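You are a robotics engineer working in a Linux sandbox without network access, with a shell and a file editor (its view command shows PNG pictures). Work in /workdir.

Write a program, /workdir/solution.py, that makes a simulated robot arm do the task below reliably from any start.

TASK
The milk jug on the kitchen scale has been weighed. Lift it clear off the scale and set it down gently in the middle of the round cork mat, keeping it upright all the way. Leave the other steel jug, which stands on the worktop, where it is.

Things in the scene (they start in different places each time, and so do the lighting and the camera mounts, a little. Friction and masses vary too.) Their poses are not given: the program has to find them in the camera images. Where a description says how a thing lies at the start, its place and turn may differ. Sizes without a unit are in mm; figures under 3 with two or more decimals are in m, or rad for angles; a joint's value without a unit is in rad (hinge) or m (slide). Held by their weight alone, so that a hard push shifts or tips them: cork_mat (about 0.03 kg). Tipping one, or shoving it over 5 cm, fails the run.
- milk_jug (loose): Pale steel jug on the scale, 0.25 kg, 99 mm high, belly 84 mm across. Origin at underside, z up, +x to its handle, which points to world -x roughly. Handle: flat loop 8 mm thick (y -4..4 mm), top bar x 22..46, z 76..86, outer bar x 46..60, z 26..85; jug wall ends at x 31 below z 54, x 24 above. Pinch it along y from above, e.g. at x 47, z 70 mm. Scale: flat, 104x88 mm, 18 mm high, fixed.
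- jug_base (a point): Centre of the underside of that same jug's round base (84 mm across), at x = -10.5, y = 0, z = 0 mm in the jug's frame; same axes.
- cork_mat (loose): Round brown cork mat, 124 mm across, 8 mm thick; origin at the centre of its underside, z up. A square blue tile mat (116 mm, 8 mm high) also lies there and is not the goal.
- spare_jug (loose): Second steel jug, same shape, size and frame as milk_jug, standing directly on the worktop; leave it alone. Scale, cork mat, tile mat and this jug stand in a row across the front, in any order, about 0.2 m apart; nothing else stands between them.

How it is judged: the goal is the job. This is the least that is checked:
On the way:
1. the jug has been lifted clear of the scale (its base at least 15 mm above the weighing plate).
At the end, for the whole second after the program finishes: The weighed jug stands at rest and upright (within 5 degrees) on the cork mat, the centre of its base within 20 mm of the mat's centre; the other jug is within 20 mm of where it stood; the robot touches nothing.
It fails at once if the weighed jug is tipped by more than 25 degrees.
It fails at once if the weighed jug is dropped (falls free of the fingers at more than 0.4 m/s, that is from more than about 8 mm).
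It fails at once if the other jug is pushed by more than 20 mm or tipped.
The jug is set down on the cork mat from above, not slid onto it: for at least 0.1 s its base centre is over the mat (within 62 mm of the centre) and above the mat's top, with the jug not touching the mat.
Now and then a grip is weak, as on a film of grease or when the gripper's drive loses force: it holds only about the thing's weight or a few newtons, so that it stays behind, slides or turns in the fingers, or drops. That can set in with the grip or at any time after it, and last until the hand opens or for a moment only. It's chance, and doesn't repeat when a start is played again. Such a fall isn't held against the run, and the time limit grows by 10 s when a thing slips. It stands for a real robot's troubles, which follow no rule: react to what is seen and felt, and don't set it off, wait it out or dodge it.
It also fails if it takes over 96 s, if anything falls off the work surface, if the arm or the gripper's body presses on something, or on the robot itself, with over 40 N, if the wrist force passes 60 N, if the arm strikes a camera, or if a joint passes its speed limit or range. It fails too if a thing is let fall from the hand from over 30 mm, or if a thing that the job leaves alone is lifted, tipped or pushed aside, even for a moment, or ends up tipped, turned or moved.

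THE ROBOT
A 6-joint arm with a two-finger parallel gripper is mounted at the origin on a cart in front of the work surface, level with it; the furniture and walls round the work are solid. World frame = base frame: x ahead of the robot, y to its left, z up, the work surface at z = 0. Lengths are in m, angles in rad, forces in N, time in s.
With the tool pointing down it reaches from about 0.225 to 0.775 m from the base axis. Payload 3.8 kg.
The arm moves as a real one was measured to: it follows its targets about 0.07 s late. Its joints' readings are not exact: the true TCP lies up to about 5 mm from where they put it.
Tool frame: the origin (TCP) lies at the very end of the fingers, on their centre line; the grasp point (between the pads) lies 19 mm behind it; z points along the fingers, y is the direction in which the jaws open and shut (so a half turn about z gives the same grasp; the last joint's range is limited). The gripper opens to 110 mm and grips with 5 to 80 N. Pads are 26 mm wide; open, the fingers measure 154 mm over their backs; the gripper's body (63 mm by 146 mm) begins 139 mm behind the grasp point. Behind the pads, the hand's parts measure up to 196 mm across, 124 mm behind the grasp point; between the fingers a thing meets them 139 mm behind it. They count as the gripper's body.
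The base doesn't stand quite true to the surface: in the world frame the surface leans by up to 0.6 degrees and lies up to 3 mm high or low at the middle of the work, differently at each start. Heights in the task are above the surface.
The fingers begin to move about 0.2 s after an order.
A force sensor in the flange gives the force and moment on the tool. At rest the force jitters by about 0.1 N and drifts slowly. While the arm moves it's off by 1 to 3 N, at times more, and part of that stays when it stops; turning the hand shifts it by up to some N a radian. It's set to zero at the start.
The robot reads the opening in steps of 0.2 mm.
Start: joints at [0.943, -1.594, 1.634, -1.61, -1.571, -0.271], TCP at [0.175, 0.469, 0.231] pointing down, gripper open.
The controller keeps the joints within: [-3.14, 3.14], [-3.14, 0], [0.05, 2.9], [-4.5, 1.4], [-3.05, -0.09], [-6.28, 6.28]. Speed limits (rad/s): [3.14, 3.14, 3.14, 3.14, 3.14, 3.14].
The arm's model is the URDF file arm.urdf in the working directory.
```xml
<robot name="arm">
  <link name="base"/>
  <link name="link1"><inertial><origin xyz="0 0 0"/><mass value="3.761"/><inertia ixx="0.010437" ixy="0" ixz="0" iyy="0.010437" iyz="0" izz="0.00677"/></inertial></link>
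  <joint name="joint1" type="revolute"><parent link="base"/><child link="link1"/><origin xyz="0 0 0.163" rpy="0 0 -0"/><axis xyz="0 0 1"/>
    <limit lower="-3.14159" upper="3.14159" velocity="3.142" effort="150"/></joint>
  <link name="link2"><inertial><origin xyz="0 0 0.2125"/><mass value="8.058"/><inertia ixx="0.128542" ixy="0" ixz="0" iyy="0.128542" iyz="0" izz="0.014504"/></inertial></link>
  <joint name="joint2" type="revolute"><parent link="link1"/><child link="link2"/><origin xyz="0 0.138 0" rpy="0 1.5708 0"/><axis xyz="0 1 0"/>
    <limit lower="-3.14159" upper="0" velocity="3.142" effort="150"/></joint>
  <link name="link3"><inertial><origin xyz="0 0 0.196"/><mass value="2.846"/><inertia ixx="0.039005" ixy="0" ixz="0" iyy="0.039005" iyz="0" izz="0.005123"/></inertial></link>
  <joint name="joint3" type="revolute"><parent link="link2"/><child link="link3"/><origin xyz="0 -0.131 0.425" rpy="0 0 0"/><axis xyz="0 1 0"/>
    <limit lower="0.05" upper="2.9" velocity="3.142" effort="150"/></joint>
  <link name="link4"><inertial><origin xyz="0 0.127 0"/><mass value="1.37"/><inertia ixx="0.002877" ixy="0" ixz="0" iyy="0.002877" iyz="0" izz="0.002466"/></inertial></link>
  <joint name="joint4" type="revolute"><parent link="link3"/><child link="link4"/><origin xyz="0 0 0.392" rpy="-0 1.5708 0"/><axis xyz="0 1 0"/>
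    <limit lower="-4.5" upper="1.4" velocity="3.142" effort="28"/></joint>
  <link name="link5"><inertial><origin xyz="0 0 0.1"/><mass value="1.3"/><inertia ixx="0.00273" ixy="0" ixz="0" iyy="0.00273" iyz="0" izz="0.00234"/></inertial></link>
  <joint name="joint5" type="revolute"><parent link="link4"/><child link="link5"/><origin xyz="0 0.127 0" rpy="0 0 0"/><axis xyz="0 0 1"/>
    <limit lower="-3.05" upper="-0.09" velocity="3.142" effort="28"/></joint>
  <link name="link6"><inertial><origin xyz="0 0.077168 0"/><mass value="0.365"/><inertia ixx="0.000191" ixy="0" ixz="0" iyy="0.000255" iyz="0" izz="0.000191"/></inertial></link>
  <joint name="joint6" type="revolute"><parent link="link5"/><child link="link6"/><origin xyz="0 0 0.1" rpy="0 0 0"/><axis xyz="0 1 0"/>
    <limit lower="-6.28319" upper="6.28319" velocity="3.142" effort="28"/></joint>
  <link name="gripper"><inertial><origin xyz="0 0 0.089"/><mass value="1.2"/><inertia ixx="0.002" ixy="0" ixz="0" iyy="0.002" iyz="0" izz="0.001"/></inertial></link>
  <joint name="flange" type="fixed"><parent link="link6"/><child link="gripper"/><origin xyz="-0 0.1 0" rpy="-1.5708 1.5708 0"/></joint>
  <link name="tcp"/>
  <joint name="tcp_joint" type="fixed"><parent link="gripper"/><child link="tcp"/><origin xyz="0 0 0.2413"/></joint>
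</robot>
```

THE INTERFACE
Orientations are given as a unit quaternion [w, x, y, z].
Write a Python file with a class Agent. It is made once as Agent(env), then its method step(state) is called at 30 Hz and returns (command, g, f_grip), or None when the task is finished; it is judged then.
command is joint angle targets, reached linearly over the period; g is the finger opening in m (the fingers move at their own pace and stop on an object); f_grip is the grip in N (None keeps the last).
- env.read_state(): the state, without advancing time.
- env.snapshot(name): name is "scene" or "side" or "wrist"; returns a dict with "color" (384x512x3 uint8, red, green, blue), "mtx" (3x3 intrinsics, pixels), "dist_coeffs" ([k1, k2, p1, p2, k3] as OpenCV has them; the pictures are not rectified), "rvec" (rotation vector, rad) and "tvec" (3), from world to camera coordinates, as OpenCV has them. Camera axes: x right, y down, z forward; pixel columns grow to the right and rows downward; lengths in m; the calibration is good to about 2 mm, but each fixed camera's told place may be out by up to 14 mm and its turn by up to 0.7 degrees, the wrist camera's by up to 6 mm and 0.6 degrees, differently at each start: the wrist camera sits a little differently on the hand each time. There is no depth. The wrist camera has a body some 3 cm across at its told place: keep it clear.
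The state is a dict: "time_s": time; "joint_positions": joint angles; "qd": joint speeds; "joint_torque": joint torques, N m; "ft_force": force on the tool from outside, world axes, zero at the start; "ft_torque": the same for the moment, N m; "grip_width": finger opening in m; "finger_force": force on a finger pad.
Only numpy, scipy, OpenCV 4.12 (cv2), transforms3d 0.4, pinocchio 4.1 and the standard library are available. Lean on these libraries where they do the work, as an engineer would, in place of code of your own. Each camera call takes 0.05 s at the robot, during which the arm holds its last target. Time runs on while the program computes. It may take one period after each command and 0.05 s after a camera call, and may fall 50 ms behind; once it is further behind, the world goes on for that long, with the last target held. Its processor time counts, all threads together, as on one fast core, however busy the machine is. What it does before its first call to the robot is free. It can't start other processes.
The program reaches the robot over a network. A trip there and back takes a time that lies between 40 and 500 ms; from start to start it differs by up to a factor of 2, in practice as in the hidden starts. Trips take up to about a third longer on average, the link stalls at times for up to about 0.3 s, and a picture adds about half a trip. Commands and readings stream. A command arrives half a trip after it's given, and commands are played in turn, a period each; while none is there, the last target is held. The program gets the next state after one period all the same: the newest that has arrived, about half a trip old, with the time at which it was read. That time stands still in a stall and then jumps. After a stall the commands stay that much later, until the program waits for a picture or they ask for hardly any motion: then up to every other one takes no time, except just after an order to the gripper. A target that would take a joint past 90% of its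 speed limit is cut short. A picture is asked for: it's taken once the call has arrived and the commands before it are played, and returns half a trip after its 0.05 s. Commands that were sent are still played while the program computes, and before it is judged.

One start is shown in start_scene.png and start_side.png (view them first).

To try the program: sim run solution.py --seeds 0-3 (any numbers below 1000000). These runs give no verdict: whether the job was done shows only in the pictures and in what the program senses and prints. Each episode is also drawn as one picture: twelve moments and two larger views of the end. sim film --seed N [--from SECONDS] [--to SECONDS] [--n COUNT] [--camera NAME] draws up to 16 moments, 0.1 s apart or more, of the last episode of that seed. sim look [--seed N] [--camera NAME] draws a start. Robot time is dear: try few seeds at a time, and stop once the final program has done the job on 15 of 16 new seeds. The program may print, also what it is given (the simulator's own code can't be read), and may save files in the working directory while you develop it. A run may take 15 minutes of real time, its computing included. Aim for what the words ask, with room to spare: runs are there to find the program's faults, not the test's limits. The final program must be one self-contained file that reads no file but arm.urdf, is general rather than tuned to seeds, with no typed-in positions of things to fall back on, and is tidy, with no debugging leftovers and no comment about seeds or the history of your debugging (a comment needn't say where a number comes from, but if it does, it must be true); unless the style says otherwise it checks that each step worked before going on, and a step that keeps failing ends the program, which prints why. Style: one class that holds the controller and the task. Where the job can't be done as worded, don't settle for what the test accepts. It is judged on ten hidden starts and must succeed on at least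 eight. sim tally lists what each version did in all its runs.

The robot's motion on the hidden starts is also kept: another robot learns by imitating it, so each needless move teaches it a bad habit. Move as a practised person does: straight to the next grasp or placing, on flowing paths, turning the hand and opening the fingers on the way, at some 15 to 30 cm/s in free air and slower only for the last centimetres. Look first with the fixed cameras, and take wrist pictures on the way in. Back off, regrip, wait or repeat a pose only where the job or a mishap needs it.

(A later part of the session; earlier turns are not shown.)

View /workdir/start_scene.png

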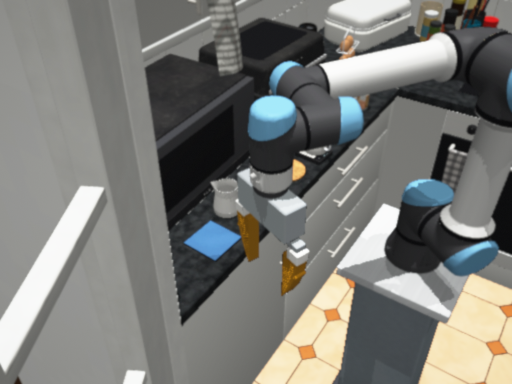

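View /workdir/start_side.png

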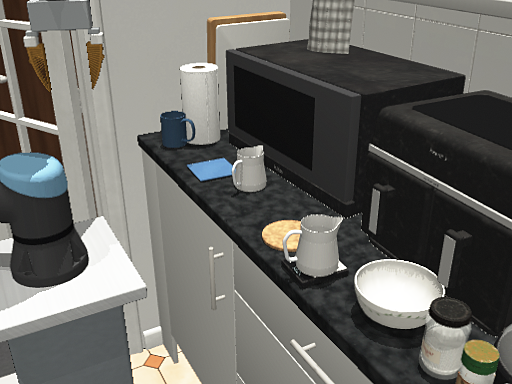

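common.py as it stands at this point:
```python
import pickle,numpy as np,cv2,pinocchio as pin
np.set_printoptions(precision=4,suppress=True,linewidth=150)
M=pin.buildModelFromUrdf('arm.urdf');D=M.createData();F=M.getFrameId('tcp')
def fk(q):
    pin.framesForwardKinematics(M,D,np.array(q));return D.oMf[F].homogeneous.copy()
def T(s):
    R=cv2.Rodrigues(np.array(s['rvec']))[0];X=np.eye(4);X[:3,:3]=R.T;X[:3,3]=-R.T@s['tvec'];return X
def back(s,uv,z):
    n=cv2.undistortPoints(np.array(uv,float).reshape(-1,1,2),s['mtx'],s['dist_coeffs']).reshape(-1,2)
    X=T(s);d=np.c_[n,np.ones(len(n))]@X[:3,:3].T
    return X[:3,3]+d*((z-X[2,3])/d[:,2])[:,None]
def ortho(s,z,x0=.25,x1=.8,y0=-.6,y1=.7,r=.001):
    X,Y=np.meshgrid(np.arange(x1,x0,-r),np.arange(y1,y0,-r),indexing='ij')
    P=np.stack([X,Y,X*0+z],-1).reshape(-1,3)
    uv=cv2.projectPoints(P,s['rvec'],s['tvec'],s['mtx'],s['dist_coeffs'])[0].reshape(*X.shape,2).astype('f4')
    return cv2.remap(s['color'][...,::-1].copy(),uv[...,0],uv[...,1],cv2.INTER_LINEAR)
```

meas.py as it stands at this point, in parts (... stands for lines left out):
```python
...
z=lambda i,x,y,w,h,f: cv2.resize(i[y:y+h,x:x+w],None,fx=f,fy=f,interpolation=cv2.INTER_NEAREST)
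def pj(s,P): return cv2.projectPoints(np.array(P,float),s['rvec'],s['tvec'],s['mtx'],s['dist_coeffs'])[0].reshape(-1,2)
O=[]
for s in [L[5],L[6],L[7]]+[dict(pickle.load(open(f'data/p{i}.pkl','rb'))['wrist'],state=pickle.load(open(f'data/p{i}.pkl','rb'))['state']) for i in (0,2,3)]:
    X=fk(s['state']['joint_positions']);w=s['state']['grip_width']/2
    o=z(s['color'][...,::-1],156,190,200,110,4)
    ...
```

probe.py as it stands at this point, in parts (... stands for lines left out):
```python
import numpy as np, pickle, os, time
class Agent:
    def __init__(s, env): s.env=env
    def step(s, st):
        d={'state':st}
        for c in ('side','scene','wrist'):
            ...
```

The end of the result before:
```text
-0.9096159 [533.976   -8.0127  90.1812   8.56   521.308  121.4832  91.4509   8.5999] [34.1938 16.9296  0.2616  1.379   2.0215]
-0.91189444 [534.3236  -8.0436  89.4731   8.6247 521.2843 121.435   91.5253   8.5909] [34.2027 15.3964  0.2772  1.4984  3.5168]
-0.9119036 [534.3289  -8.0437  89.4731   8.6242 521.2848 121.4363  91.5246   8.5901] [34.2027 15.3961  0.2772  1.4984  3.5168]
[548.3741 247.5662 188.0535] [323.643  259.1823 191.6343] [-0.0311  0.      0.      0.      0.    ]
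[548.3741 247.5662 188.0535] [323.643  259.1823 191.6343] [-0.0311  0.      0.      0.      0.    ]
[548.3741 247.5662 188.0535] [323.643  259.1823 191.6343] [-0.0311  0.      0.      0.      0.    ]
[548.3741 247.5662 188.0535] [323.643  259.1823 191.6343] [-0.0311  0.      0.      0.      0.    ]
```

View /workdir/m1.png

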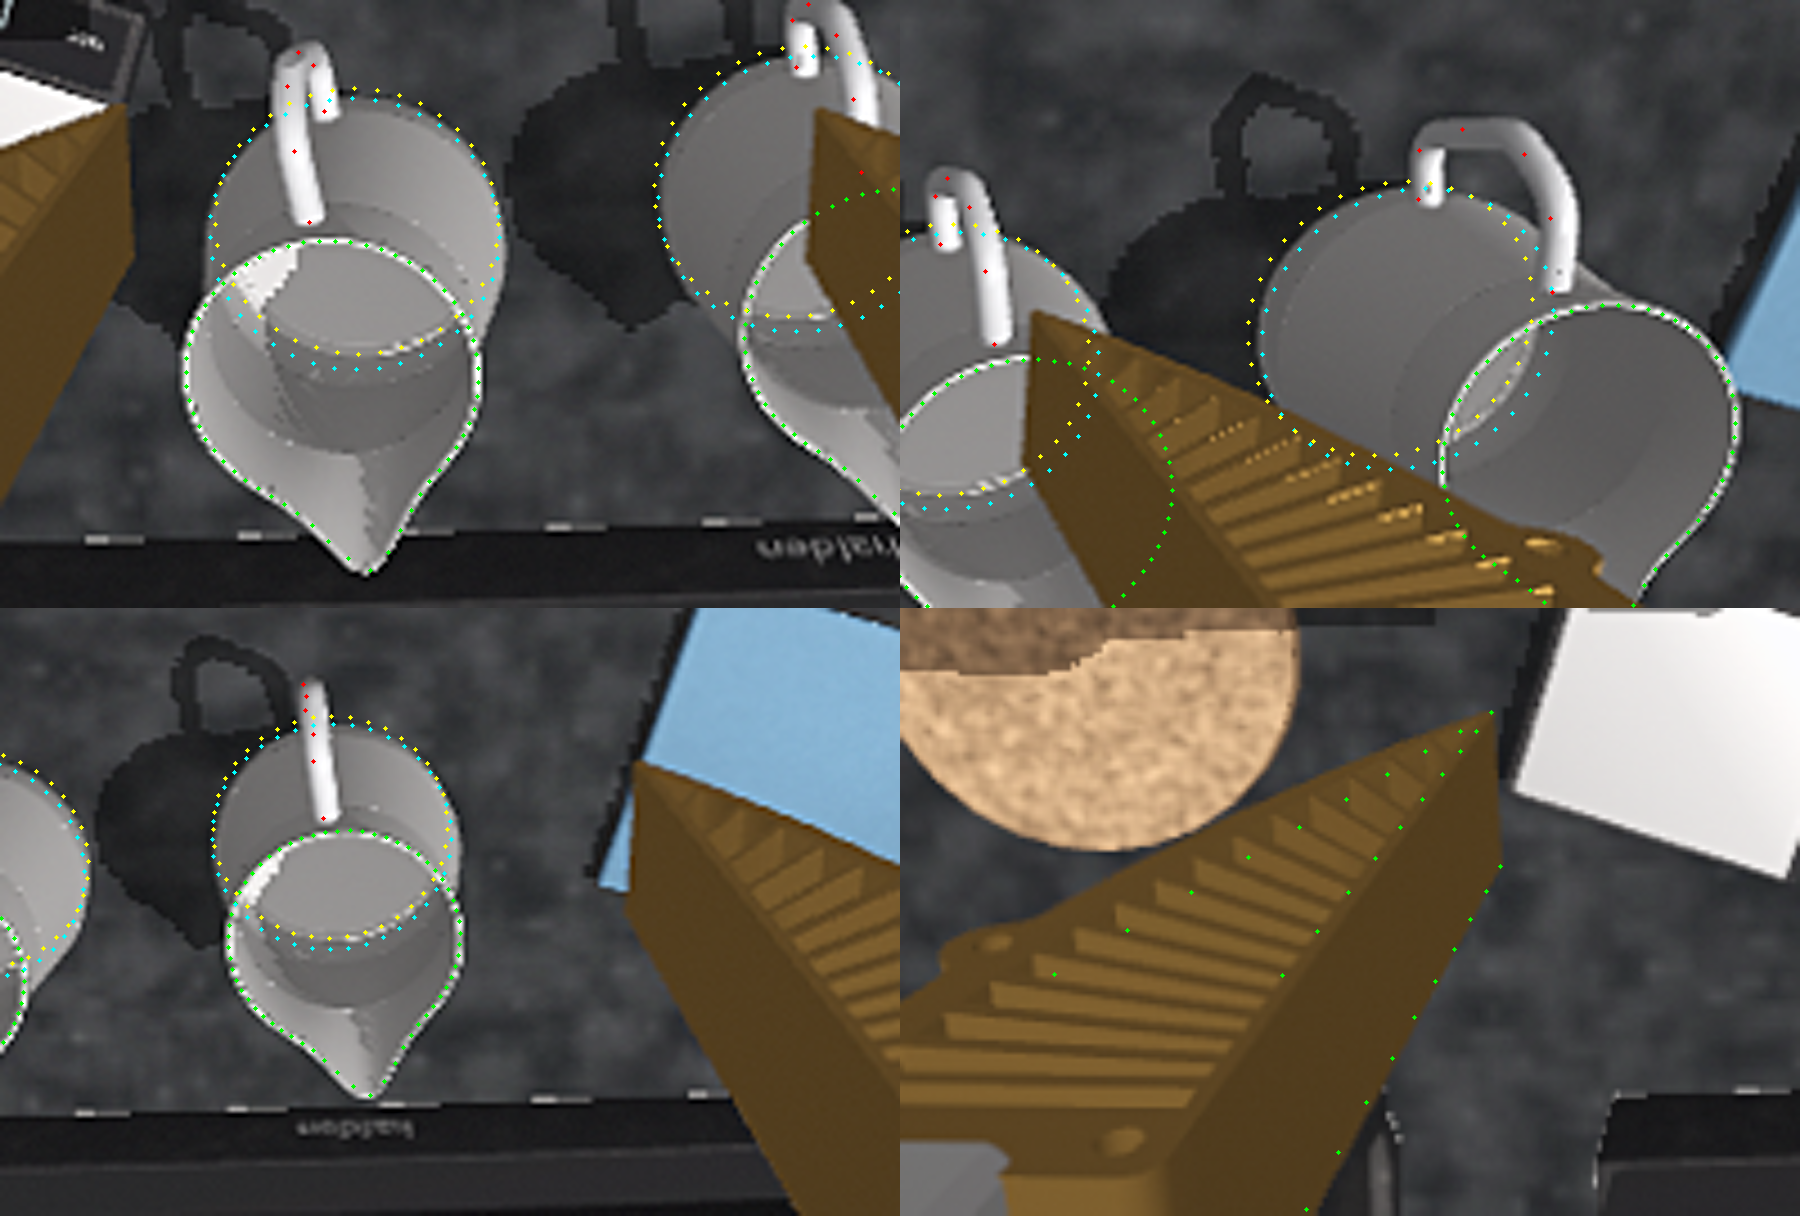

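```bash
cd /workdir; cat > head.txt <<'E'
"""Move the weighed milk jug from the kitchen scale onto the cork mat.

The side camera finds the row of things. A wrist picture above the jug and one
above the mat refine it, and the wrist force sensor checks the hold and feels
the touchdown.

A pose is [x, y, z, yaw]. For a jug it is the centre of its base, with yaw the
direction of the spout; for the hand, which points down, it is the TCP, with
yaw the direction of the tool's x axis.
"""
from collections import deque
from pathlib import Path
from types import SimpleNamespace

import cv2
import numpy as np
import pinocchio as pin
from scipy.optimize import minimize

# Shapes, m.
JUG_HEIGHT = 0.099
JUG_PROFILE = np.array([[0.040, 0.0], [0.042, 0.012], [0.0335, 0.072], [0.0345, 0.095]])  # radius, z
JUG_HANDLE = np.array([[-0.038, 0, 0.082], [-0.052, 0, 0.081], [-0.060, 0, 0.075], [-0.065, 0, 0.068],
                       [-0.066, 0, 0.056], [-0.066, 0, 0.045], [-0.061, 0, 0.033], [-0.055, 0, 0.023]])
SCALE_HEIGHT = 0.018
MAT_RADIUS, MAT_HEIGHT = 0.062, 0.008
PAD_HALF_WIDTH, FINGER_TAPER = 0.013, 0.34
SEARCH_X, SEARCH_Y = (0.40, 0.60), (-0.42, 0.42)  # the strip of worktop in front of the robot
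E
cat > vision.txt <<'E'

    # ---------------------------------------------------------------- pictures

    def take_view(self, name):
        """Take a picture and rectify it."""
        shot = self.env.snapshot(name)
        matrix = np.asarray(shot["mtx"])
        rgb = cv2.undistort(shot["color"], matrix, np.asarray(shot["dist_coeffs"])).astype(np.float32)
        rotation = cv2.Rodrigues(np.asarray(shot["rvec"], float))[0]
        red, green, blue = cv2.split(rgb)
        low, high = np.minimum(np.minimum(red, green), blue), np.maximum(np.maximum(red, green), blue)
        return SimpleNamespace(rays=matrix @ rotation, eye=-rotation.T @ np.ravel(shot["tvec"]),
                               low=low + 5, high=high + 5, warmth=(red - blue) / (red + blue + 10),
                               clear=np.ones_like(red))

    @staticmethod
    def project(view, points):
        pixels = (points - view.eye) @ view.rays.T
        return (pixels[..., :2] / pixels[..., 2:]).astype(np.float32)

    def sample(self, view, image, points):
        """Image values at an array of world points, shaped (poses, points, 3)."""
        return cv2.remap(image, self.project(view, points), None, cv2.INTER_LINEAR)

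    def hide(self, view, points):
        """Mark the outline of the points as blocked from view."""
        hull = cv2.convexHull(np.round(self.project(view, points)).astype(np.int32))
        cv2.fillConvexPoly(view.clear, hull, 0.0)
        cv2.polylines(view.clear, [hull], True, 0.0, 2)

    @staticmethod
    def placed(shape, poses):
        """The shape's points in the world, once for each pose."""
        x, y, z, yaw = np.atleast_2d(poses).T[:, :, None]
        cos, sin = np.cos(yaw), np.sin(yaw)
        return np.stack([x + cos * shape[:, 0] - sin * shape[:, 1],
                         y + sin * shape[:, 0] + cos * shape[:, 1], z + shape[:, 2]], axis=-1)

    @staticmethod
    def ring(radius, z, angles):
        return np.stack(np.broadcast_arrays(radius * np.cos(angles), radius * np.sin(angles), z), axis=-1)

    @staticmethod
    def grid(*axes):
        return np.stack(np.meshgrid(*axes, indexing="ij"), axis=-1).reshape(-1, len(axes)).astype(float)

    @staticmethod
    def span(centre, reach, step):
        return centre + step * np.arange(-round(reach / step), round(reach / step) + 1)

    @staticmethod
    def polish(score, start, steps):
        """Maximise score near start, over the coordinates whose step is not zero."""
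        basis = np.diag(steps)[np.flatnonzero(steps)]
        count = len(basis)
        result = minimize(lambda u: -score((start + u @ basis)[None])[0], np.zeros(count), method="Nelder-Mead",
                          options={"initial_simplex": np.eye(count + 1, count, -1), "xatol": 0.05, "maxfev": 160})
        return start + result.x @ basis, -result.fun

    def rim(self):
        """The jug's rim with its spout."""
        angles = np.linspace(-np.pi, np.pi, 72, endpoint=False)
        spout = np.exp(-np.abs(angles / 0.277) ** 1.5)
        return self.ring(0.0342 + 0.0154 * spout, 0.095 + 0.0035 * spout, angles)

    def hide_jug(self, view, jug):
        angles = np.linspace(0, 2 * np.pi, 24, endpoint=False)
        body = np.vstack([self.ring(radius, z, angles) for radius, z in JUG_PROFILE] + [self.rim()])
        self.hide(view, self.placed(body, jug)[0])
        for start, end in zip(JUG_HANDLE, JUG_HANDLE[1:]):
            bar = self.grid(*[[-0.003, 0.003]] * 3)
            self.hide(view, self.placed(np.vstack([start + bar, end + bar]), jug)[0])

    def rate_shades(self, view, near):
        """Rate each pixel as pale (0..1) and as dark (-1..1) against the worktop around near."""
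        strip = self.grid(self.span(near[0], 0.06, 0.01), self.span(near[1], 0.25, 0.01), [0.0])[None]
        shades = self.sample(view, view.high, strip)[self.sample(view, view.clear, strip) > 0.5]
        worktop = np.percentile(shades, 35)
        view.pale = np.clip(np.log(np.maximum(2 * view.low - view.high, 1) / worktop) / 0.6 - 0.3, 0, 1)
        view.dark = np.clip(np.log(worktop / view.high) / 0.4, -1, 1).astype(np.float32)

    # -------------------------------------------------------------- recognition

    def find_mat(self, view, xs, ys, z):
        """The centre of the cork mat's top and how much of its edge was seen (0..1)."""
        cork = np.clip((view.warmth - 0.10) / 0.12, 0, 1)
        angles = np.linspace(0, 2 * np.pi, 48, endpoint=False)

        def score(poses, gap=0.002):
            inner, outer = (self.placed(self.ring(MAT_RADIUS + side * gap, 0.0, angles), poses) for side in (-1, 1))
            clear = self.sample(view, view.clear, inner) * self.sample(view, view.clear, outer)
            return (clear * (self.sample(view, cork, inner) - self.sample(view, cork, outer))).mean(axis=1)

        poses = self.grid(xs, ys, [z], [0.0])
        best = poses[np.argmax(score(poses, 0.008))]
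        best, _ = self.polish(lambda p: score(p, 0.004) + score(p), best, [0.003, 0.003, 0, 0])
        return best[:3], score(best, 0.006)[0]

    def find_scale(self, view, jug):
        """The best match for the scale (white plate on a black body) near a jug, and its score."""
        top = self.grid(np.linspace(-0.047, 0.043, 10), np.linspace(-0.035, 0.035, 8), [0.0])
        plate, panel = top[top[:, 0] > -0.02], top[top[:, 0] < -0.03]
        edge = np.vstack([self.grid(np.linspace(-0.045, 0.045, 8), [-0.044, 0.044], [-0.008]),
                          self.grid([-0.052, 0.052], np.linspace(-0.036, 0.036, 6), [-0.008])])
        border = edge * [1.15, 1.18, 0]
        white, black = view.clear * (2 * view.pale - 1), view.clear * (view.dark - 0.3)
        stray = view.clear * view.pale

        def score(poses):
            sides = self.placed(edge, poses)
            outward = sides - poses[:, None, :3]
            facing = np.sum(outward[..., :2] * (view.eye - sides)[..., :2], axis=-1) > 0
            return (self.sample(view, white, self.placed(plate, poses)).sum(axis=1)
                    + 0.7 * self.sample(view, black, self.placed(panel, poses)).sum(axis=1)
                    + 0.7 * (facing * self.sample(view, black, sides)).sum(axis=1)
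                    - 2 * self.sample(view, stray, self.placed(border, poses)).sum(axis=1))

        poses = self.grid(self.span(jug[0], 0.10, 0.01), self.span(jug[1], 0.15, 0.01),
                          [SCALE_HEIGHT], self.span(0.0, 0.6, 0.3))
        return self.polish(score, poses[np.argmax(score(poses))], [0.005, 0.005, 0, 0.15])

    def jug_outline_score(self, view, poses):
        """How well a jug's body, pale on a darker ground, matches at each pose in a slanting view."""
        def outline(grow):
            heights = np.linspace(0.012, 0.09, 8)
            radii = np.interp(heights, JUG_PROFILE[:, 1], JUG_PROFILE[:, 0]) + grow
            arc = np.linspace(-1.1, 1.1, 8)
            return np.vstack([self.ring(radii, heights, np.pi / 2), self.ring(radii, heights, -np.pi / 2),
                              self.ring(0.040 + grow / 2, -grow, arc),
                              self.ring(0.034 + grow / 2, 0.095 + grow, arc + np.pi)])

        poses = np.array(poses, ndmin=2)
        poses[:, 3] = np.arctan2(view.eye[1] - poses[:, 1], view.eye[0] - poses[:, 0])
        inner, outer = (self.placed(outline(grow), poses) for grow in (-0.004, 0.004))
        core = self.placed(self.grid([0.0], [-0.022, 0.0, 0.022], [0.0, 0.025, 0.05, 0.075, 0.095]), poses)
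        pale = self.sample(view, view.pale, inner)
        edges = self.sample(view, view.clear, inner) * (pale - self.sample(view, view.pale, outer))
        return edges.mean(axis=1) + pale.mean(axis=1) + self.sample(view, view.pale, core).mean(axis=1) - 2

    def jug_yaw(self, view, jug):
        """The jug's turn, from its handle and spout, which are brighter than their surroundings."""
        bright = cv2.morphologyEx(np.log(view.low), cv2.MORPH_TOPHAT, np.ones((7, 7)))
        poses = self.grid(*jug[:3, None], self.span(0.0, 1.6, 0.05))
        handle = np.sqrt(self.sample(view, bright, self.placed(JUG_HANDLE, poses)))
        spout = self.sample(view, view.pale, self.placed(np.array([[0.042, 0.0, 0.095]]), poses))
        return poses[np.argmax(handle.mean(axis=1) + 0.2 * spout[:, 0]), 3]

    def survey(self):
        """Find the mat and both jugs with the side camera; the jug at the scale comes first."""
        view = self.take_view("side")
        mat, seen = self.find_mat(view, np.arange(*SEARCH_X, 0.008), np.arange(*SEARCH_Y, 0.008), MAT_HEIGHT)
        if seen < 0.3:
            raise RuntimeError("the cork mat is not in sight")
        self.rate_shades(view, mat)
        poses = self.grid(np.arange(*SEARCH_X, 0.005), np.arange(*SEARCH_Y, 0.007), [SCALE_HEIGHT / 2], [0.0])
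        jugs = []
        for _ in range(2):
            best = poses[np.argmax(self.jug_outline_score(view, poses))]
            jug, match = self.polish(lambda p: self.jug_outline_score(view, p), best, [0.004, 0.004, 0, 0])
            self.dbg.append(match)
            jug[3] = self.jug_yaw(view, jug)
            self.hide_jug(view, jug)
            jugs.append(jug)
            poses = poses[np.linalg.norm(poses[:, :2] - jug[:2], axis=1) > 0.08]
        found = [self.find_scale(view, jug) for jug in jugs]
        scale, _ = max(found, key=lambda match: match[1])
        jugs.sort(key=lambda jug: np.linalg.norm(jug[:2] - scale[:2]))
        self.dbg += [found, scale, view, seen]
        return mat, jugs
E
cat > mkcal.py <<'E'
from common import *
import os
ref=[pickle.load(open(f'data/p{i}.pkl','rb'))['side'] for i in range(4)]
sift=cv2.SIFT_create(contrastThreshold=.02);g=lambda im:cv2.createCLAHE(3).apply(cv2.cvtColor(im,cv2.COLOR_RGB2GRAY))
RF=[sift.detectAndCompute(g(r['color']),None) for r in ref];out={}
for s in range(1,131):
    im=cv2.imread(f'looks/{s}.png')[...,::-1].copy();k,d=sift.detectAndCompute(g(im),None);P=[];U=[]
    for r,(kr,dr) in zip(ref,RF):
        m=[a for a,b in cv2.BFMatcher().knnMatch(dr,d,k=2) if a.distance<.8*b.distance]
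        a=np.array([kr[x.queryIdx].pt for x in m]);b=np.array([k[x.trainIdx].pt for x in m])
        ok=(np.linalg.norm(a-b,axis=1)<45)&(a[:,0]>130)&(a[:,1]>90)
        P.append(back(r,a[ok],.05));U.append(b[ok])
    P=np.vstack(P);U=np.vstack(U);from scipy.optimize import least_squares
    eye=np.mean([T(r)[:3,3] for r in ref],0)
    def res(v): return (cv2.projectPoints(P,v,-cv2.Rodrigues(v)[0]@eye,r['mtx'],r['dist_coeffs'])[0].reshape(-1,2)-U).ravel()
    v=least_squares(res,r['rvec'],loss='cauchy',f_scale=4).x
    out[s]=dict(color=im,mtx=r['mtx'],dist_coeffs=r['dist_coeffs'],rvec=v,tvec=-cv2.Rodrigues(v)[0]@eye)
pickle.dump(out,open('data/looks.pkl','wb'))
E
python mkcal.py
cat > tside.py <<'E'
import sys,time
from common import *
cv2.setNumThreads(1)
exec(open('head.txt').read()+'\nclass Agent:\n'+open('vision.txt').read())
L=pickle.load(open('data/looks.pkl','rb'));O=[]
for s,sh in L.items():
    a=Agent();a.dbg=[];a.env=SimpleNamespace(snapshot=lambda n:sh);t=time.process_time()
    mat,jugs=a.survey();t=time.process_time()-t;m1,m2,found,scale,v,seen=a.dbg
    d=[np.linalg.norm(j[:2]-scale[:2]) for j in jugs]
    print(s,f't{t:.2f} mat {seen:.2f}',mat[:2].round(2),f'jug {m1:.2f} {m2:.2f}',jugs[0][[0,1,3]].round(2),jugs[1][[0,1,3]].round(2),'sc',np.round([f[1] for f in found],0),np.round(d,2))
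    o=cv2.resize(cv2.undistort(sh['color'],sh['mtx'],sh['dist_coeffs'])[100:310,150:400,::-1],None,fx=1.3,fy=1.3)
    def dr(P,c,cl=True): cv2.polylines(o,[((a.project(v,P)-[150,100]+.5)*1.3*8-4).astype('i4')],cl,c,1,cv2.LINE_AA,3)
    for j,c in zip(jugs,[(0,255,0),(0,0,255)]): dr(a.placed(a.rim(),j)[0],c);dr(a.placed(JUG_HANDLE,j)[0],c,False)
    dr(a.placed(np.array([[-.052,-.044,0],[-.052,.044,0],[.052,.044,0],[.052,-.044,0]]),scale)[0],(255,0,255))
    dr(mat+a.ring(.062,0,np.linspace(0,6.28,30)),(255,0,0))
    cv2.putText(o,str(s),(5,260),0,.8,(0,255,0),2);O.append(o)
O+=[O[0]*0]*20
for n in range(5): cv2.imwrite(f's{n}.png',np.vstack([np.hstack(O[n*30+k:n*30+k+6]) for k in range(0,30,6)]))
E
OMP_NUM_THREADS=1 python tside.py
```

View /workdir/s0.png

```text
1 t0.27 mat 0.74 [ 0.52 -0.23] jug -0.82 -1.35 [0.48 0.15 0.2 ] [ 0.51 -0.42 -0.3 ] sc [12. 14.] [0.03 0.56]
2 t0.25 mat 0.55 [ 0.5  -0.29] jug 0.76 0.79 [ 0.53 -0.01  0.1 ] [0.52 0.13 0.2 ] sc [ 3. 63.] [0.11 0.24]
3 t0.26 mat 0.96 [ 0.52 -0.24] jug 0.22 0.06 [ 0.49 -0.06  0.  ] [ 0.5   0.09 -1.45] sc [12. 12.] [0.03 0.17]
4 t0.26 mat 0.74 [ 0.49 -0.23] jug 0.20 0.10 [ 0.54  0.11 -0.4 ] [ 0.51 -0.1  -0.1 ] sc [14. 17.] [0.04 0.18]
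5 t0.26 mat 0.56 [ 0.5  -0.13] jug 0.16 -0.24 [ 0.5  -0.27  0.35] [0.54 0.41 0.15] sc [24. 20.] [0.14 0.82]
6 t0.26 mat 0.78 [ 0.5  -0.04] jug 0.82 0.70 [ 0.53 -0.28 -0.35] [0.51 0.08 0.3 ] sc [45.  2.] [0.2  0.55]
7 t0.27 mat 0.91 [ 0.51 -0.08] jug -0.03 -0.08 [0.55 0.4  0.2 ] [ 0.53 -0.23 -0.95] sc [21. 11.] [0.12 0.52]
8 t0.27 mat 0.64 [ 0.52 -0.02] jug -0.51 -0.56 [ 0.51 -0.42 -1.6 ] [ 0.51 -0.21  0.  ] sc [28. 14.] [0.06 0.23]
9 t0.27 mat 0.71 [ 0.5  -0.08] jug 0.45 0.34 [ 0.5  -0.29  0.3 ] [0.53 0.1  0.05] sc [34. 16.] [0.15 0.54]
10 t0.26 mat 0.67 [ 0.51 -0.28] jug 0.60 0.45 [ 0.55 -0.1   0.  ] [0.5  0.3  0.55] sc [19. 10.] [0.04 0.43]
11 t0.25 mat 0.75 [0.48 0.05] jug 0.87 0.54 [ 0.53 -0.27 -0.55] [0.51 0.27 0.35] sc [21. 10.] [0.11 0.66]
12 t0.27 mat 0.66 [0.5  0.16] jug 0.36 0.33 [ 0.5  -0.29  0.15] [ 0.5  -0.11  0.  ] sc [23.  5.] [0.07 0.26]
13 t0.27 mat 0.76 [ 0.48 -0.07] jug 0.54 0.16 [ 0.49  0.15 -0.15] [ 0.51  0.28 -0.05] sc [ 7. 10.] [0.02 0.15]
14 t0.25 mat 0.68 [ 0.47 -0.22] jug 0.83 0.47 [0.41 0.03 1.15] [ 0.52  0.3  -0.05] sc [66.  6.] [0.12 0.34]
15 t0.26 mat 0.68 [0.51 0.09] jug 0.84 0.41 [ 0.52 -0.08 -0.4 ] [0.52 0.29 0.45] sc [9. 6.] [0.02 0.37]
16 t0.27 mat 0.66 [0.51 0.34] jug 0.26 0.12 [ 0.47 -0.21 -0.3 ] [ 0.51 -0.1   0.5 ] sc [16. 16.] [0.16 0.26]
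17 t0.27 mat 0.67 [ 0.51 -0.29] jug 0.36 0.37 [0.53 0.36 0.2 ] [ 0.5  -0.11 -0.6 ] sc [15.  4.] [0.03 0.44]
18 t0.27 mat 0.65 [0.53 0.36] jug -0.58 -1.30 [ 0.52 -0.43 -1.55] [ 0.39  0.05 -1.35] sc [19. 11.] [0.04 0.53]
19 t0.34 mat 0.80 [ 0.51 -0.27] jug 0.84 0.81 [ 0.44  0.04 -0.65] [ 0.5  -0.09  0.15] sc [7. 6.] [0.03 0.16]
20 t0.26 mat 0.74 [ 0.5  -0.09] jug 0.75 0.57 [0.48 0.22 0.1 ] [0.5  0.09 0.35] sc [ 3. 20.] [0.13 0.27]
21 t0.26 mat 0.66 [0.51 0.35] jug 0.23 0.32 [ 0.5  -0.19 -0.1 ] [0.52 0.1  0.15] sc [18.  7.] [0.03 0.31]
22 t0.26 mat 0.81 [0.48 0.08] jug 0.47 0.07 [ 0.54 -0.13  0.05] [0.51 0.27 0.35] sc [13.  7.] [0.02 0.42]
23 t0.27 mat 0.64 [0.47 0.27] jug 0.72 0.66 [ 0.51 -0.23 -0.15] [ 0.51 -0.09 -0.1 ] sc [22. 20.] [0.04 0.17]
24 t0.27 mat 0.63 [0.49 0.09] jug 0.28 0.09 [ 0.52 -0.28  0.1 ] [ 0.49  0.29 -0.4 ] sc [25. 23.] [0.15 0.72]
25 t0.25 mat 0.68 [0.49 0.31] jug 0.44 0.43 [ 0.5  -0.03  1.55] [0.5  0.07 0.05] sc [12. 14.] [0.02 0.12]
26 t0.27 mat 0.75 [0.51 0.13] jug 0.68 0.44 [ 0.5  -0.27  0.05] [ 0.52  0.26 -0.2 ] sc [22. 10.] [0.16 0.68]
27 t0.27 mat 0.70 [0.51 0.13] jug 0.54 0.50 [ 0.49 -0.22  0.  ] [ 0.52 -0.1  -0.15] sc [15. 13.] [0.15 0.27]
28 t0.27 mat 0.59 [ 0.5  -0.07] jug 0.78 0.61 [ 0.49 -0.23 -0.2 ] [ 0.52  0.27 -0.25] sc [17.  6.] [0.15 0.65]
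29 t0.26 mat 0.67 [0.51 0.13] jug 0.74 0.53 [ 0.53 -0.22  0.05] [ 0.52  0.29 -0.35] sc [20. 12.] [0.04 0.53]
30 t0.25 mat 0.92 [0.51 0.05] jug 0.69 0.57 [ 0.51 -0.28  0.3 ] [ 0.48  0.25 -0.6 ] sc [44.  7.] [0.13 0.66]
31 t0.28 mat 0.48 [ 0.52 -0.06] jug -0.33 -0.33 [ 0.49 -0.25 -0.35] [0.54 0.41 0.15] sc [16. 24.] [0.14 0.81]
32 t0.25 mat 0.47 [ 0.5  -0.11] jug 0.35 0.32 [ 0.49 -0.24 -0.2 ] [0.5  0.09 0.1 ] sc [22.  1.] [0.03 0.36]
33 t0.26 mat 0.58 [ 0.52 -0.05] jug 0.06 -0.04 [ 0.46 -0.25 -0.65] [0.51 0.32 0.55] sc [18. 28.] [0.14 0.71]
34 t0.28 mat 0.62 [0.53 0.38] jug -0.18 -0.28 [ 0.51 -0.27  0.55] [ 0.53 -0.07 -0.5 ] sc [22. 13.] [0.14 0.34]
35 t0.27 mat 0.68 [ 0.5  -0.15] jug 0.40 0.21 [ 0.52 -0.29 -0.5 ] [ 0.53  0.23 -0.1 ] sc [40. 15.] [0.16 0.68]
36 t0.26 mat 0.49 [0.5  0.33] jug 0.31 0.26 [ 0.47  0.11 -0.15] [ 0.51 -0.1  -0.2 ] sc [ 5. 20.] [0.03 0.19]
37 t0.27 mat 0.72 [0.48 0.12] jug 0.48 0.40 [ 0.5 -0.3 -0.4] [ 0.48 -0.14  0.1 ] sc [17. 33.] [0.15 0.31]
38 t0.25 mat 0.75 [ 0.49 -0.24] jug -0.13 -0.20 [0.52 0.07 0.  ] [ 0.52 -0.11  0.05] sc [12.  7.] [0.02 0.16]
39 t0.27 mat 0.64 [ 0.52 -0.28] jug -0.18 -0.25 [ 0.52 -0.1   0.1 ] [ 0.51  0.1  -0.05] sc [14.  7.] [0.03 0.21]
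40 t0.27 mat 0.69 [ 0.51 -0.13] jug 0.27 0.18 [ 0.51 -0.29 -0.2 ] [ 0.51  0.23 -0.8 ] sc [24. 13.] [0.15 0.66]
41 t0.27 mat 0.70 [0.52 0.14] jug 0.31 0.15 [ 0.48 -0.21  0.5 ] [ 0.5  0.3 -0.4] sc [13. 12.] [0.03 0.52]
42 t0.26 mat 0.53 [0.5  0.12] jug -0.66 -1.39 [ 0.44 -0.41 -1.05] [ 0.52 -0.4  -1.6 ] sc [14. 14.] [0.02 0.09]
43 t0.27 mat 0.75 [0.48 0.14] jug 0.77 0.63 [ 0.5 -0.3 -0.6] [ 0.5  -0.05  0.9 ] sc [15. 42.] [0.16 0.4 ]
44 t0.27 mat 0.69 [0.5  0.34] jug 0.22 0.04 [ 0.49 -0.19  0.9 ] [ 0.5   0.08 -0.6 ] sc [22. 11.] [0.15 0.41]
45 t0.27 mat 0.72 [ 0.49 -0.25] jug 0.92 0.77 [ 0.54  0.16 -0.55] [ 0.51 -0.09  0.  ] sc [11. 15.] [0.03 0.23]
46 t0.27 mat 0.70 [0.51 0.07] jug 0.55 0.17 [ 0.51 -0.28  0.35] [ 0.46  0.21 -0.1 ] sc [17.  3.] [0.15 0.63]
47 t0.26 mat 0.64 [0.49 0.12] jug 0.60 0.56 [ 0.48 -0.21 -0.25] [ 0.52 -0.1  -0.1 ] sc [13. 12.] [0.02 0.13]
48 t0.27 mat 0.71 [0.53 0.05] jug -0.22 -0.27 [ 0.52 -0.3  -0.15] [0.5  0.21 0.15] sc [15. 25.] [0.1  0.61]
49 t0.25 mat 0.40 [0.51 0.15] jug 0.36 0.06 [0.48 0.03 0.2 ] [0.51 0.28 0.05] sc [16.  3.] [0.02 0.28]
50 t0.27 mat 0.58 [ 0.52 -0.03] jug 0.61 0.39 [ 0.5  -0.2   0.35] [0.5  0.29 0.55] sc [22. 18.] [0.14 0.63]
51 t0.28 mat 0.53 [ 0.52 -0.08] jug -0.33 -0.74 [ 0.46 -0.42 -0.65] [ 0.54 -0.4   1.55] sc [13. 13.] [0.02 0.1 ]
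52 t0.26 mat 0.61 [ 0.48 -0.3 ] jug 0.89 0.73 [ 0.47  0.16 -0.05] [ 0.51 -0.09 -0.4 ] sc [12. 37.] [0.05 0.2 ]
53 t0.27 mat 0.63 [0.49 0.29] jug 0.95 0.85 [ 0.53 -0.28  0.35] [ 0.53  0.12 -0.05] sc [45. 15.] [0.21 0.6 ]
54 t0.28 mat 0.77 [0.5  0.14] jug 0.78 0.75 [ 0.5  -0.26  0.  ] [ 0.5  -0.11 -0.1 ] sc [21.  3.] [0.15 0.3 ]
55 t0.29 mat 0.49 [ 0.48 -0.32] jug 0.66 0.30 [0.51 0.3  0.2 ] [0.52 0.11 0.5 ] sc [22. 22.] [0.06 0.15]
56 t0.26 mat 0.68 [ 0.5  -0.08] jug 0.96 0.44 [0.49 0.34 0.9 ] [0.52 0.09 0.55] sc [ 7. 25.] [0.03 0.22]
57 t0.26 mat 0.63 [ 0.51 -0.14] jug -0.22 -0.02 [ 0.49 -0.44 -1.5 ] [0.48 0.03 0.15] sc [17. 27.] [0.15 0.32]
58 t0.27 mat 0.59 [0.51 0.31] jug 0.89 0.80 [0.5 0.1 0.1] [ 0.49 -0.14 -0.45] sc [31. 31.] [0.12 0.13]
59 t0.28 mat 0.67 [ 0.5  -0.12] jug 0.83 0.44 [ 0.53  0.08 -0.55] [ 0.5   0.27 -0.2 ] sc [13.  8.] [0.02 0.21]
60 t0.35 mat 0.68 [0.49 0.15] jug 0.84 0.59 [ 0.5  -0.19  0.5 ] [0.52 0.3  0.1 ] sc [28.  9.] [0.04 0.52]
61 t0.27 mat 0.62 [ 0.5  -0.06] jug 0.32 0.22 [0.51 0.16 0.7 ] [ 0.56  0.42 -0.05] sc [23. 23.] [0.13 0.14]
62 t0.25 mat 0.76 [0.51 0.27] jug 0.80 0.68 [ 0.51 -0.24 -0.35] [ 0.51 -0.1  -0.05] sc [17. 14.] [0.14 0.28]
63 t0.25 mat 0.69 [0.5  0.13] jug 0.85 0.73 [ 0.51 -0.28 -0.15] [ 0.55 -0.02  0.05] sc [45. 27.] [0.16 0.42]
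64 t0.26 mat 0.70 [0.52 0.12] jug 0.45 0.41 [ 0.51 -0.19 -0.2 ] [0.51 0.27 0.15] sc [25.  8.] [0.04 0.49]
65 t0.27 mat 0.71 [0.5  0.32] jug 0.58 0.46 [ 0.48 -0.2   0.5 ] [0.5  0.09 0.4 ] sc [24. 12.] [0.15 0.43]
66 t0.27 mat 0.56 [ 0.48 -0.06] jug -0.06 -0.17 [ 0.5  -0.28  0.1 ] [ 0.52  0.09 -0.2 ] sc [23.  2.] [0.15 0.52]
67 t0.26 mat 0.47 [0.5  0.23] jug 0.80 0.74 [ 0.49 -0.15  0.  ] [0.51 0.09 0.2 ] sc [ 3. 16.] [0.03 0.26]
68 t0.28 mat 0.70 [ 0.48 -0.09] jug 0.81 0.85 [ 0.51 -0.3  -0.55] [ 0.5   0.01 -0.85] sc [26. 47.] [0.18 0.5 ]
69 t0.26 mat 0.67 [0.5  0.17] jug 0.51 0.13 [ 0.41 -0.32 -1.6 ] [0.52 0.3  0.5 ] sc [30. 18.] [0.17 0.78]
70 t0.27 mat 0.76 [ 0.5  -0.25] jug 0.77 0.35 [0.49 0.33 0.2 ] [ 0.5   0.09 -0.2 ] sc [18. 20.] [0.06 0.18]
71 t0.27 mat 0.76 [ 0.5  -0.25] jug 0.69 0.50 [ 0.5  -0.06 -0.35] [ 0.5   0.09 -0.3 ] sc [10.  9.] [0.02 0.15]
72 t0.27 mat 0.68 [0.48 0.27] jug 0.56 0.33 [ 0.46 -0.01 -0.2 ] [0.52 0.09 0.1 ] sc [16. 15.] [0.02 0.13]
73 t0.27 mat 0.90 [ 0.5  -0.24] jug 0.24 0.25 [0.49 0.35 0.15] [ 0.51  0.07 -0.35] sc [16. 10.] [0.03 0.25]
74 t0.31 mat 0.62 [ 0.51 -0.29] jug -0.77 -0.96 [ 0.52 -0.44 -1.6 ] [ 0.52  0.38 -0.9 ] sc [11. 11.] [0.04 0.79]
75 t0.28 mat 0.79 [ 0.51 -0.29] jug 0.08 -0.00 [ 0.49 -0.11 -0.15] [0.5  0.08 0.55] sc [ 9. 21.] [0.03 0.22]
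76 t0.28 mat 0.75 [ 0.49 -0.13] jug 0.84 0.58 [ 0.54  0.06 -0.3 ] [ 0.51  0.27 -0.5 ] sc [7. 6.] [0.02 0.22]
77 t0.29 mat 0.70 [0.5  0.11] jug 0.82 0.59 [ 0.5  -0.22  0.3 ] [0.5  0.29 0.55] sc [17.  8.] [0.15 0.65]
78 t0.27 mat 0.66 [0.51 0.16] jug 0.28 0.03 [ 0.51 -0.29 -0.35] [0.54 0.42 0.15] sc [22. 21.] [0.14 0.85]
79 t0.26 mat 0.68 [0.54 0.07] jug 0.90 0.62 [ 0.5  -0.29 -0.5 ] [ 0.49  0.24 -0.95] sc [41. 38.] [0.19 0.72]
80 t0.28 mat 0.62 [0.48 0.05] jug 0.90 0.69 [0.43 0.38 0.6 ] [ 0.52 -0.1  -0.2 ] sc [ 3. 65.] [0.12 0.39]
81 t0.28 mat 0.56 [ 0.49 -0.25] jug 0.73 0.52 [ 0.48  0.32 -0.4 ] [ 0.5  -0.1   0.25] sc [ 3. 11.] [0.03 0.4 ]
82 t0.27 mat 0.65 [0.5  0.29] jug 0.49 0.28 [ 0.52 -0.3   0.  ] [ 0.47 -0.06 -0.2 ] sc [12. 30.] [0.16 0.39]
83 t0.26 mat 0.64 [ 0.51 -0.25] jug -0.67 -0.83 [ 0.47 -0.44 -1.3 ] [ 0.51 -0.41 -0.85] sc [14. 14.] [0.02 0.07]
84 t0.28 mat 0.67 [0.53 0.16] jug -0.49 -0.51 [ 0.51 -0.42 -1.6 ] [ 0.51 -0.2   0.35] sc [65. 66.] [0.11 0.13]
85 t0.28 mat 0.72 [ 0.5  -0.06] jug 0.71 0.58 [0.42 0.21 0.35] [ 0.5  -0.29 -0.35] sc [22. 66.] [0.12 0.4 ]
86 t0.26 mat 0.58 [ 0.51 -0.25] jug 0.33 0.32 [ 0.51 -0.09  0.1 ] [ 0.51  0.16 -0.45] sc [15. 14.] [0.03 0.26]
87 t0.29 mat 0.78 [ 0.51 -0.24] jug -1.20 -1.40 [ 0.51 -0.4  -0.85] [0.53 0.41 0.15] sc [13. 10.] [0.04 0.77]
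88 t0.28 mat 0.51 [ 0.5  -0.14] jug -0.60 -1.39 [ 0.52 -0.42 -1.6 ] [0.57 0.4  1.15] sc [18.  1.] [0.05 0.78]
89 t0.25 mat 0.71 [ 0.5  -0.11] jug 0.81 0.51 [ 0.48 -0.38 -0.95] [ 0.52  0.27 -0.35] sc [19. 12.] [0.15 0.8 ]
90 t0.26 mat 0.45 [ 0.5  -0.09] jug 0.88 0.80 [ 0.49 -0.21  0.35] [ 0.5   0.09 -0.15] sc [ 9. 21.] [0.03 0.32]
91 t0.26 mat 0.65 [ 0.51 -0.05] jug 0.89 0.68 [0.53 0.23 0.05] [ 0.51 -0.29 -0.4 ] sc [20. 29.] [0.06 0.48]
92 t0.26 mat 0.68 [0.48 0.31] jug 0.33 0.29 [ 0.54  0.06 -0.1 ] [ 0.5  -0.09  0.2 ] sc [7. 7.] [0.05 0.11]
93 t0.28 mat 0.70 [0.52 0.29] jug 0.51 0.56 [ 0.5  -0.28  0.1 ] [0.52 0.1  0.45] sc [19. -0.] [0.08 0.45]
94 t0.28 mat 0.69 [0.52 0.24] jug 0.83 0.80 [ 0.5  -0.28 -0.15] [ 0.54  0.02 -0.35] sc [10.  7.] [0.16 0.46]
95 t0.25 mat 0.69 [ 0.47 -0.1 ] jug 0.71 0.44 [ 0.53  0.31 -0.4 ] [0.51 0.11 0.35] sc [ 8. 18.] [0.13 0.33]
96 t0.26 mat 0.78 [0.51 0.1 ] jug 0.51 0.43 [ 0.52 -0.29  0.05] [ 0.5   0.26 -0.7 ] sc [15. 45.] [0.14 0.69]
97 t0.25 mat 0.38 [0.52 0.11] jug 0.74 0.57 [ 0.54  0.02 -0.1 ] [ 0.51  0.3  -0.3 ] sc [29. 14.] [0.05 0.32]
98 t0.25 mat 0.69 [0.51 0.14] jug 0.75 0.32 [ 0.51  0.35 -0.55] [ 0.5  -0.1   0.45] sc [1. 7.] [0.15 0.59]
99 t0.27 mat 0.75 [ 0.47 -0.25] jug 0.05 -0.02 [ 0.54 -0.06  0.1 ] [ 0.51  0.09 -0.15] sc [17.  2.] [0.03 0.17]
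100 t0.26 mat 0.69 [ 0.5  -0.14] jug -0.50 -0.72 [ 0.52 -0.43 -1.6 ] [0.54 0.41 0.  ] sc [16.  9.] [0.05 0.8 ]
101 t0.28 mat 0.51 [ 0.51 -0.32] jug -0.56 -1.40 [ 0.5  -0.42 -0.05] [ 0.57 -0.38 -1.6 ] sc [23. 23.] [0.05 0.09]
102 t0.26 mat 0.73 [ 0.51 -0.24] jug 0.27 0.24 [0.52 0.28 0.55] [ 0.54 -0.04 -0.45] sc [23. 15.] [0.13 0.45]
103 t0.27 mat 0.43 [ 0.51 -0.  ] jug 0.05 -0.03 [0.52 0.18 0.  ] [0.52 0.36 0.25] sc [17. 17.] [0.08 0.11]
104 t0.26 mat 0.52 [0.5  0.25] jug 0.65 0.56 [ 0.51 -0.01 -0.2 ] [0.52 0.1  0.  ] sc [65.  4.] [0.11 0.21]
105 t0.27 mat 0.52 [0.5  0.06] jug 0.21 0.06 [ 0.52  0.21 -0.15] [ 0.51 -0.11  0.  ] sc [ 1. 13.] [0.03 0.29]
106 t0.25 mat 0.69 [0.49 0.31] jug 0.07 -0.18 [ 0.52 -0.02  0.  ] [ 0.52  0.07 -0.5 ] sc [27. 27.] [0.04 0.13]
107 t0.27 mat 0.67 [0.53 0.07] jug 0.77 0.41 [ 0.5  -0.28  0.5 ] [0.46 0.25 0.4 ] sc [27. 17.] [0.16 0.69]
108 t0.26 mat 0.69 [ 0.49 -0.03] jug 0.50 0.19 [0.5  0.18 0.05] [ 0.5   0.27 -0.4 ] sc [13. 13.] [0.03 0.11]
109 t0.25 mat 0.65 [0.45 0.15] jug 0.74 0.57 [ 0.51 -0.28  0.3 ] [ 0.56 -0.1  -0.7 ] sc [18. 15.] [0.14 0.32]
110 t0.24 mat 0.77 [ 0.48 -0.04] jug 0.86 0.82 [ 0.48 -0.23 -0.05] [0.52 0.08 0.15] sc [10. 21.] [0.15 0.46]
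111 t0.27 mat 0.64 [0.5  0.35] jug 0.77 0.80 [ 0.43 -0.32 -0.3 ] [0.49 0.09 0.5 ] sc [11. 42.] [0.15 0.55]
112 t0.25 mat 0.80 [ 0.51 -0.26] jug 0.50 0.33 [ 0.52 -0.09 -0.55] [0.52 0.27 0.  ] sc [14. 13.] [0.02 0.38]
113 t0.26 mat 0.62 [0.48 0.3 ] jug 0.59 0.60 [ 0.51  0.11 -0.5 ] [ 0.51 -0.09  0.25] sc [15.  9.] [0.03 0.17]
114 t0.25 mat 0.64 [0.47 0.13] jug 0.80 0.55 [ 0.51 -0.    0.55] [0.51 0.28 0.55] sc [29. 21.] [0.04 0.32]
115 t0.26 mat 0.78 [ 0.51 -0.23] jug -0.36 -0.74 [ 0.48 -0.42 -1.1 ] [0.51 0.09 0.15] sc [15.  8.] [0.06 0.51]
116 t0.26 mat 0.57 [ 0.48 -0.08] jug 0.82 0.46 [ 0.4  -0.23  0.45] [ 0.53  0.27 -0.25] sc [48. 12.] [0.12 0.61]
117 t0.27 mat 0.79 [ 0.5  -0.09] jug 0.95 0.34 [ 0.5  -0.28  0.35] [0.5  0.31 0.25] sc [21.  1.] [0.17 0.76]
118 t0.25 mat 0.64 [0.49 0.31] jug 0.65 0.53 [0.51 0.03 0.2 ] [ 0.51 -0.11  0.15] sc [ 3. 61.] [0.13 0.26]
119 t0.26 mat 0.66 [0.49 0.34] jug 0.48 0.58 [ 0.51 -0.28 -0.15] [ 0.45 -0.15 -1.  ] sc [ 8. 45.] [0.17 0.3 ]
120 t0.26 mat 0.64 [0.5  0.32] jug 0.50 0.22 [ 0.54 -0.04 -0.4 ] [ 0.52  0.07 -0.15] sc [15. 15.] [0.03 0.13]
121 t0.27 mat 0.65 [0.51 0.33] jug 0.43 0.38 [ 0.48 -0.21  0.05] [0.51 0.09 0.1 ] sc [24. 12.] [0.16 0.45]
122 t0.27 mat 0.67 [ 0.48 -0.09] jug 0.22 0.07 [ 0.5  -0.3  -0.35] [0.51 0.29 0.  ] sc [22.  7.] [0.09 0.68]
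123 t0.26 mat 0.58 [ 0.5  -0.31] jug 0.49 0.25 [ 0.48  0.08 -0.25] [0.52 0.27 0.2 ] sc [16. 11.] [0.03 0.23]
124 t0.26 mat 0.65 [0.54 0.32] jug 0.21 0.16 [ 0.5  -0.24 -0.1 ] [ 0.51 -0.09  0.  ] sc [22. 10.] [0.15 0.3 ]
125 t0.25 mat 0.61 [0.49 0.27] jug -0.14 -0.29 [ 0.51  0.06 -0.85] [ 0.46 -0.15 -0.7 ] sc [13. 13.] [0.08 0.14]
126 t0.26 mat 0.47 [0.49 0.13] jug 0.81 0.79 [ 0.51 -0.3  -0.2 ] [ 0.48 -0.02  0.7 ] sc [21. 45.] [0.17 0.45]
127 t0.25 mat 0.73 [ 0.5  -0.07] jug 0.89 0.44 [0.48 0.34 0.45] [ 0.5   0.08 -0.2 ] sc [ 3. 37.] [0.04 0.23]
128 t0.25 mat 0.70 [0.49 0.15] jug 0.54 0.48 [ 0.54 -0.21 -0.2 ] [ 0.5  -0.1  -0.25] sc [28. 29.] [0.04 0.15]
129 t0.26 mat 0.65 [0.5  0.34] jug 0.34 0.33 [ 0.51 -0.27  0.55] [ 0.52 -0.09  0.25] sc [33. 11.] [0.15 0.33]
130 t0.27 mat 0.64 [0.48 0.12] jug 0.67 0.54 [ 0.52 -0.3  -0.05] [ 0.52 -0.02  0.1 ] sc [25. 36.] [0.16 0.44]
```

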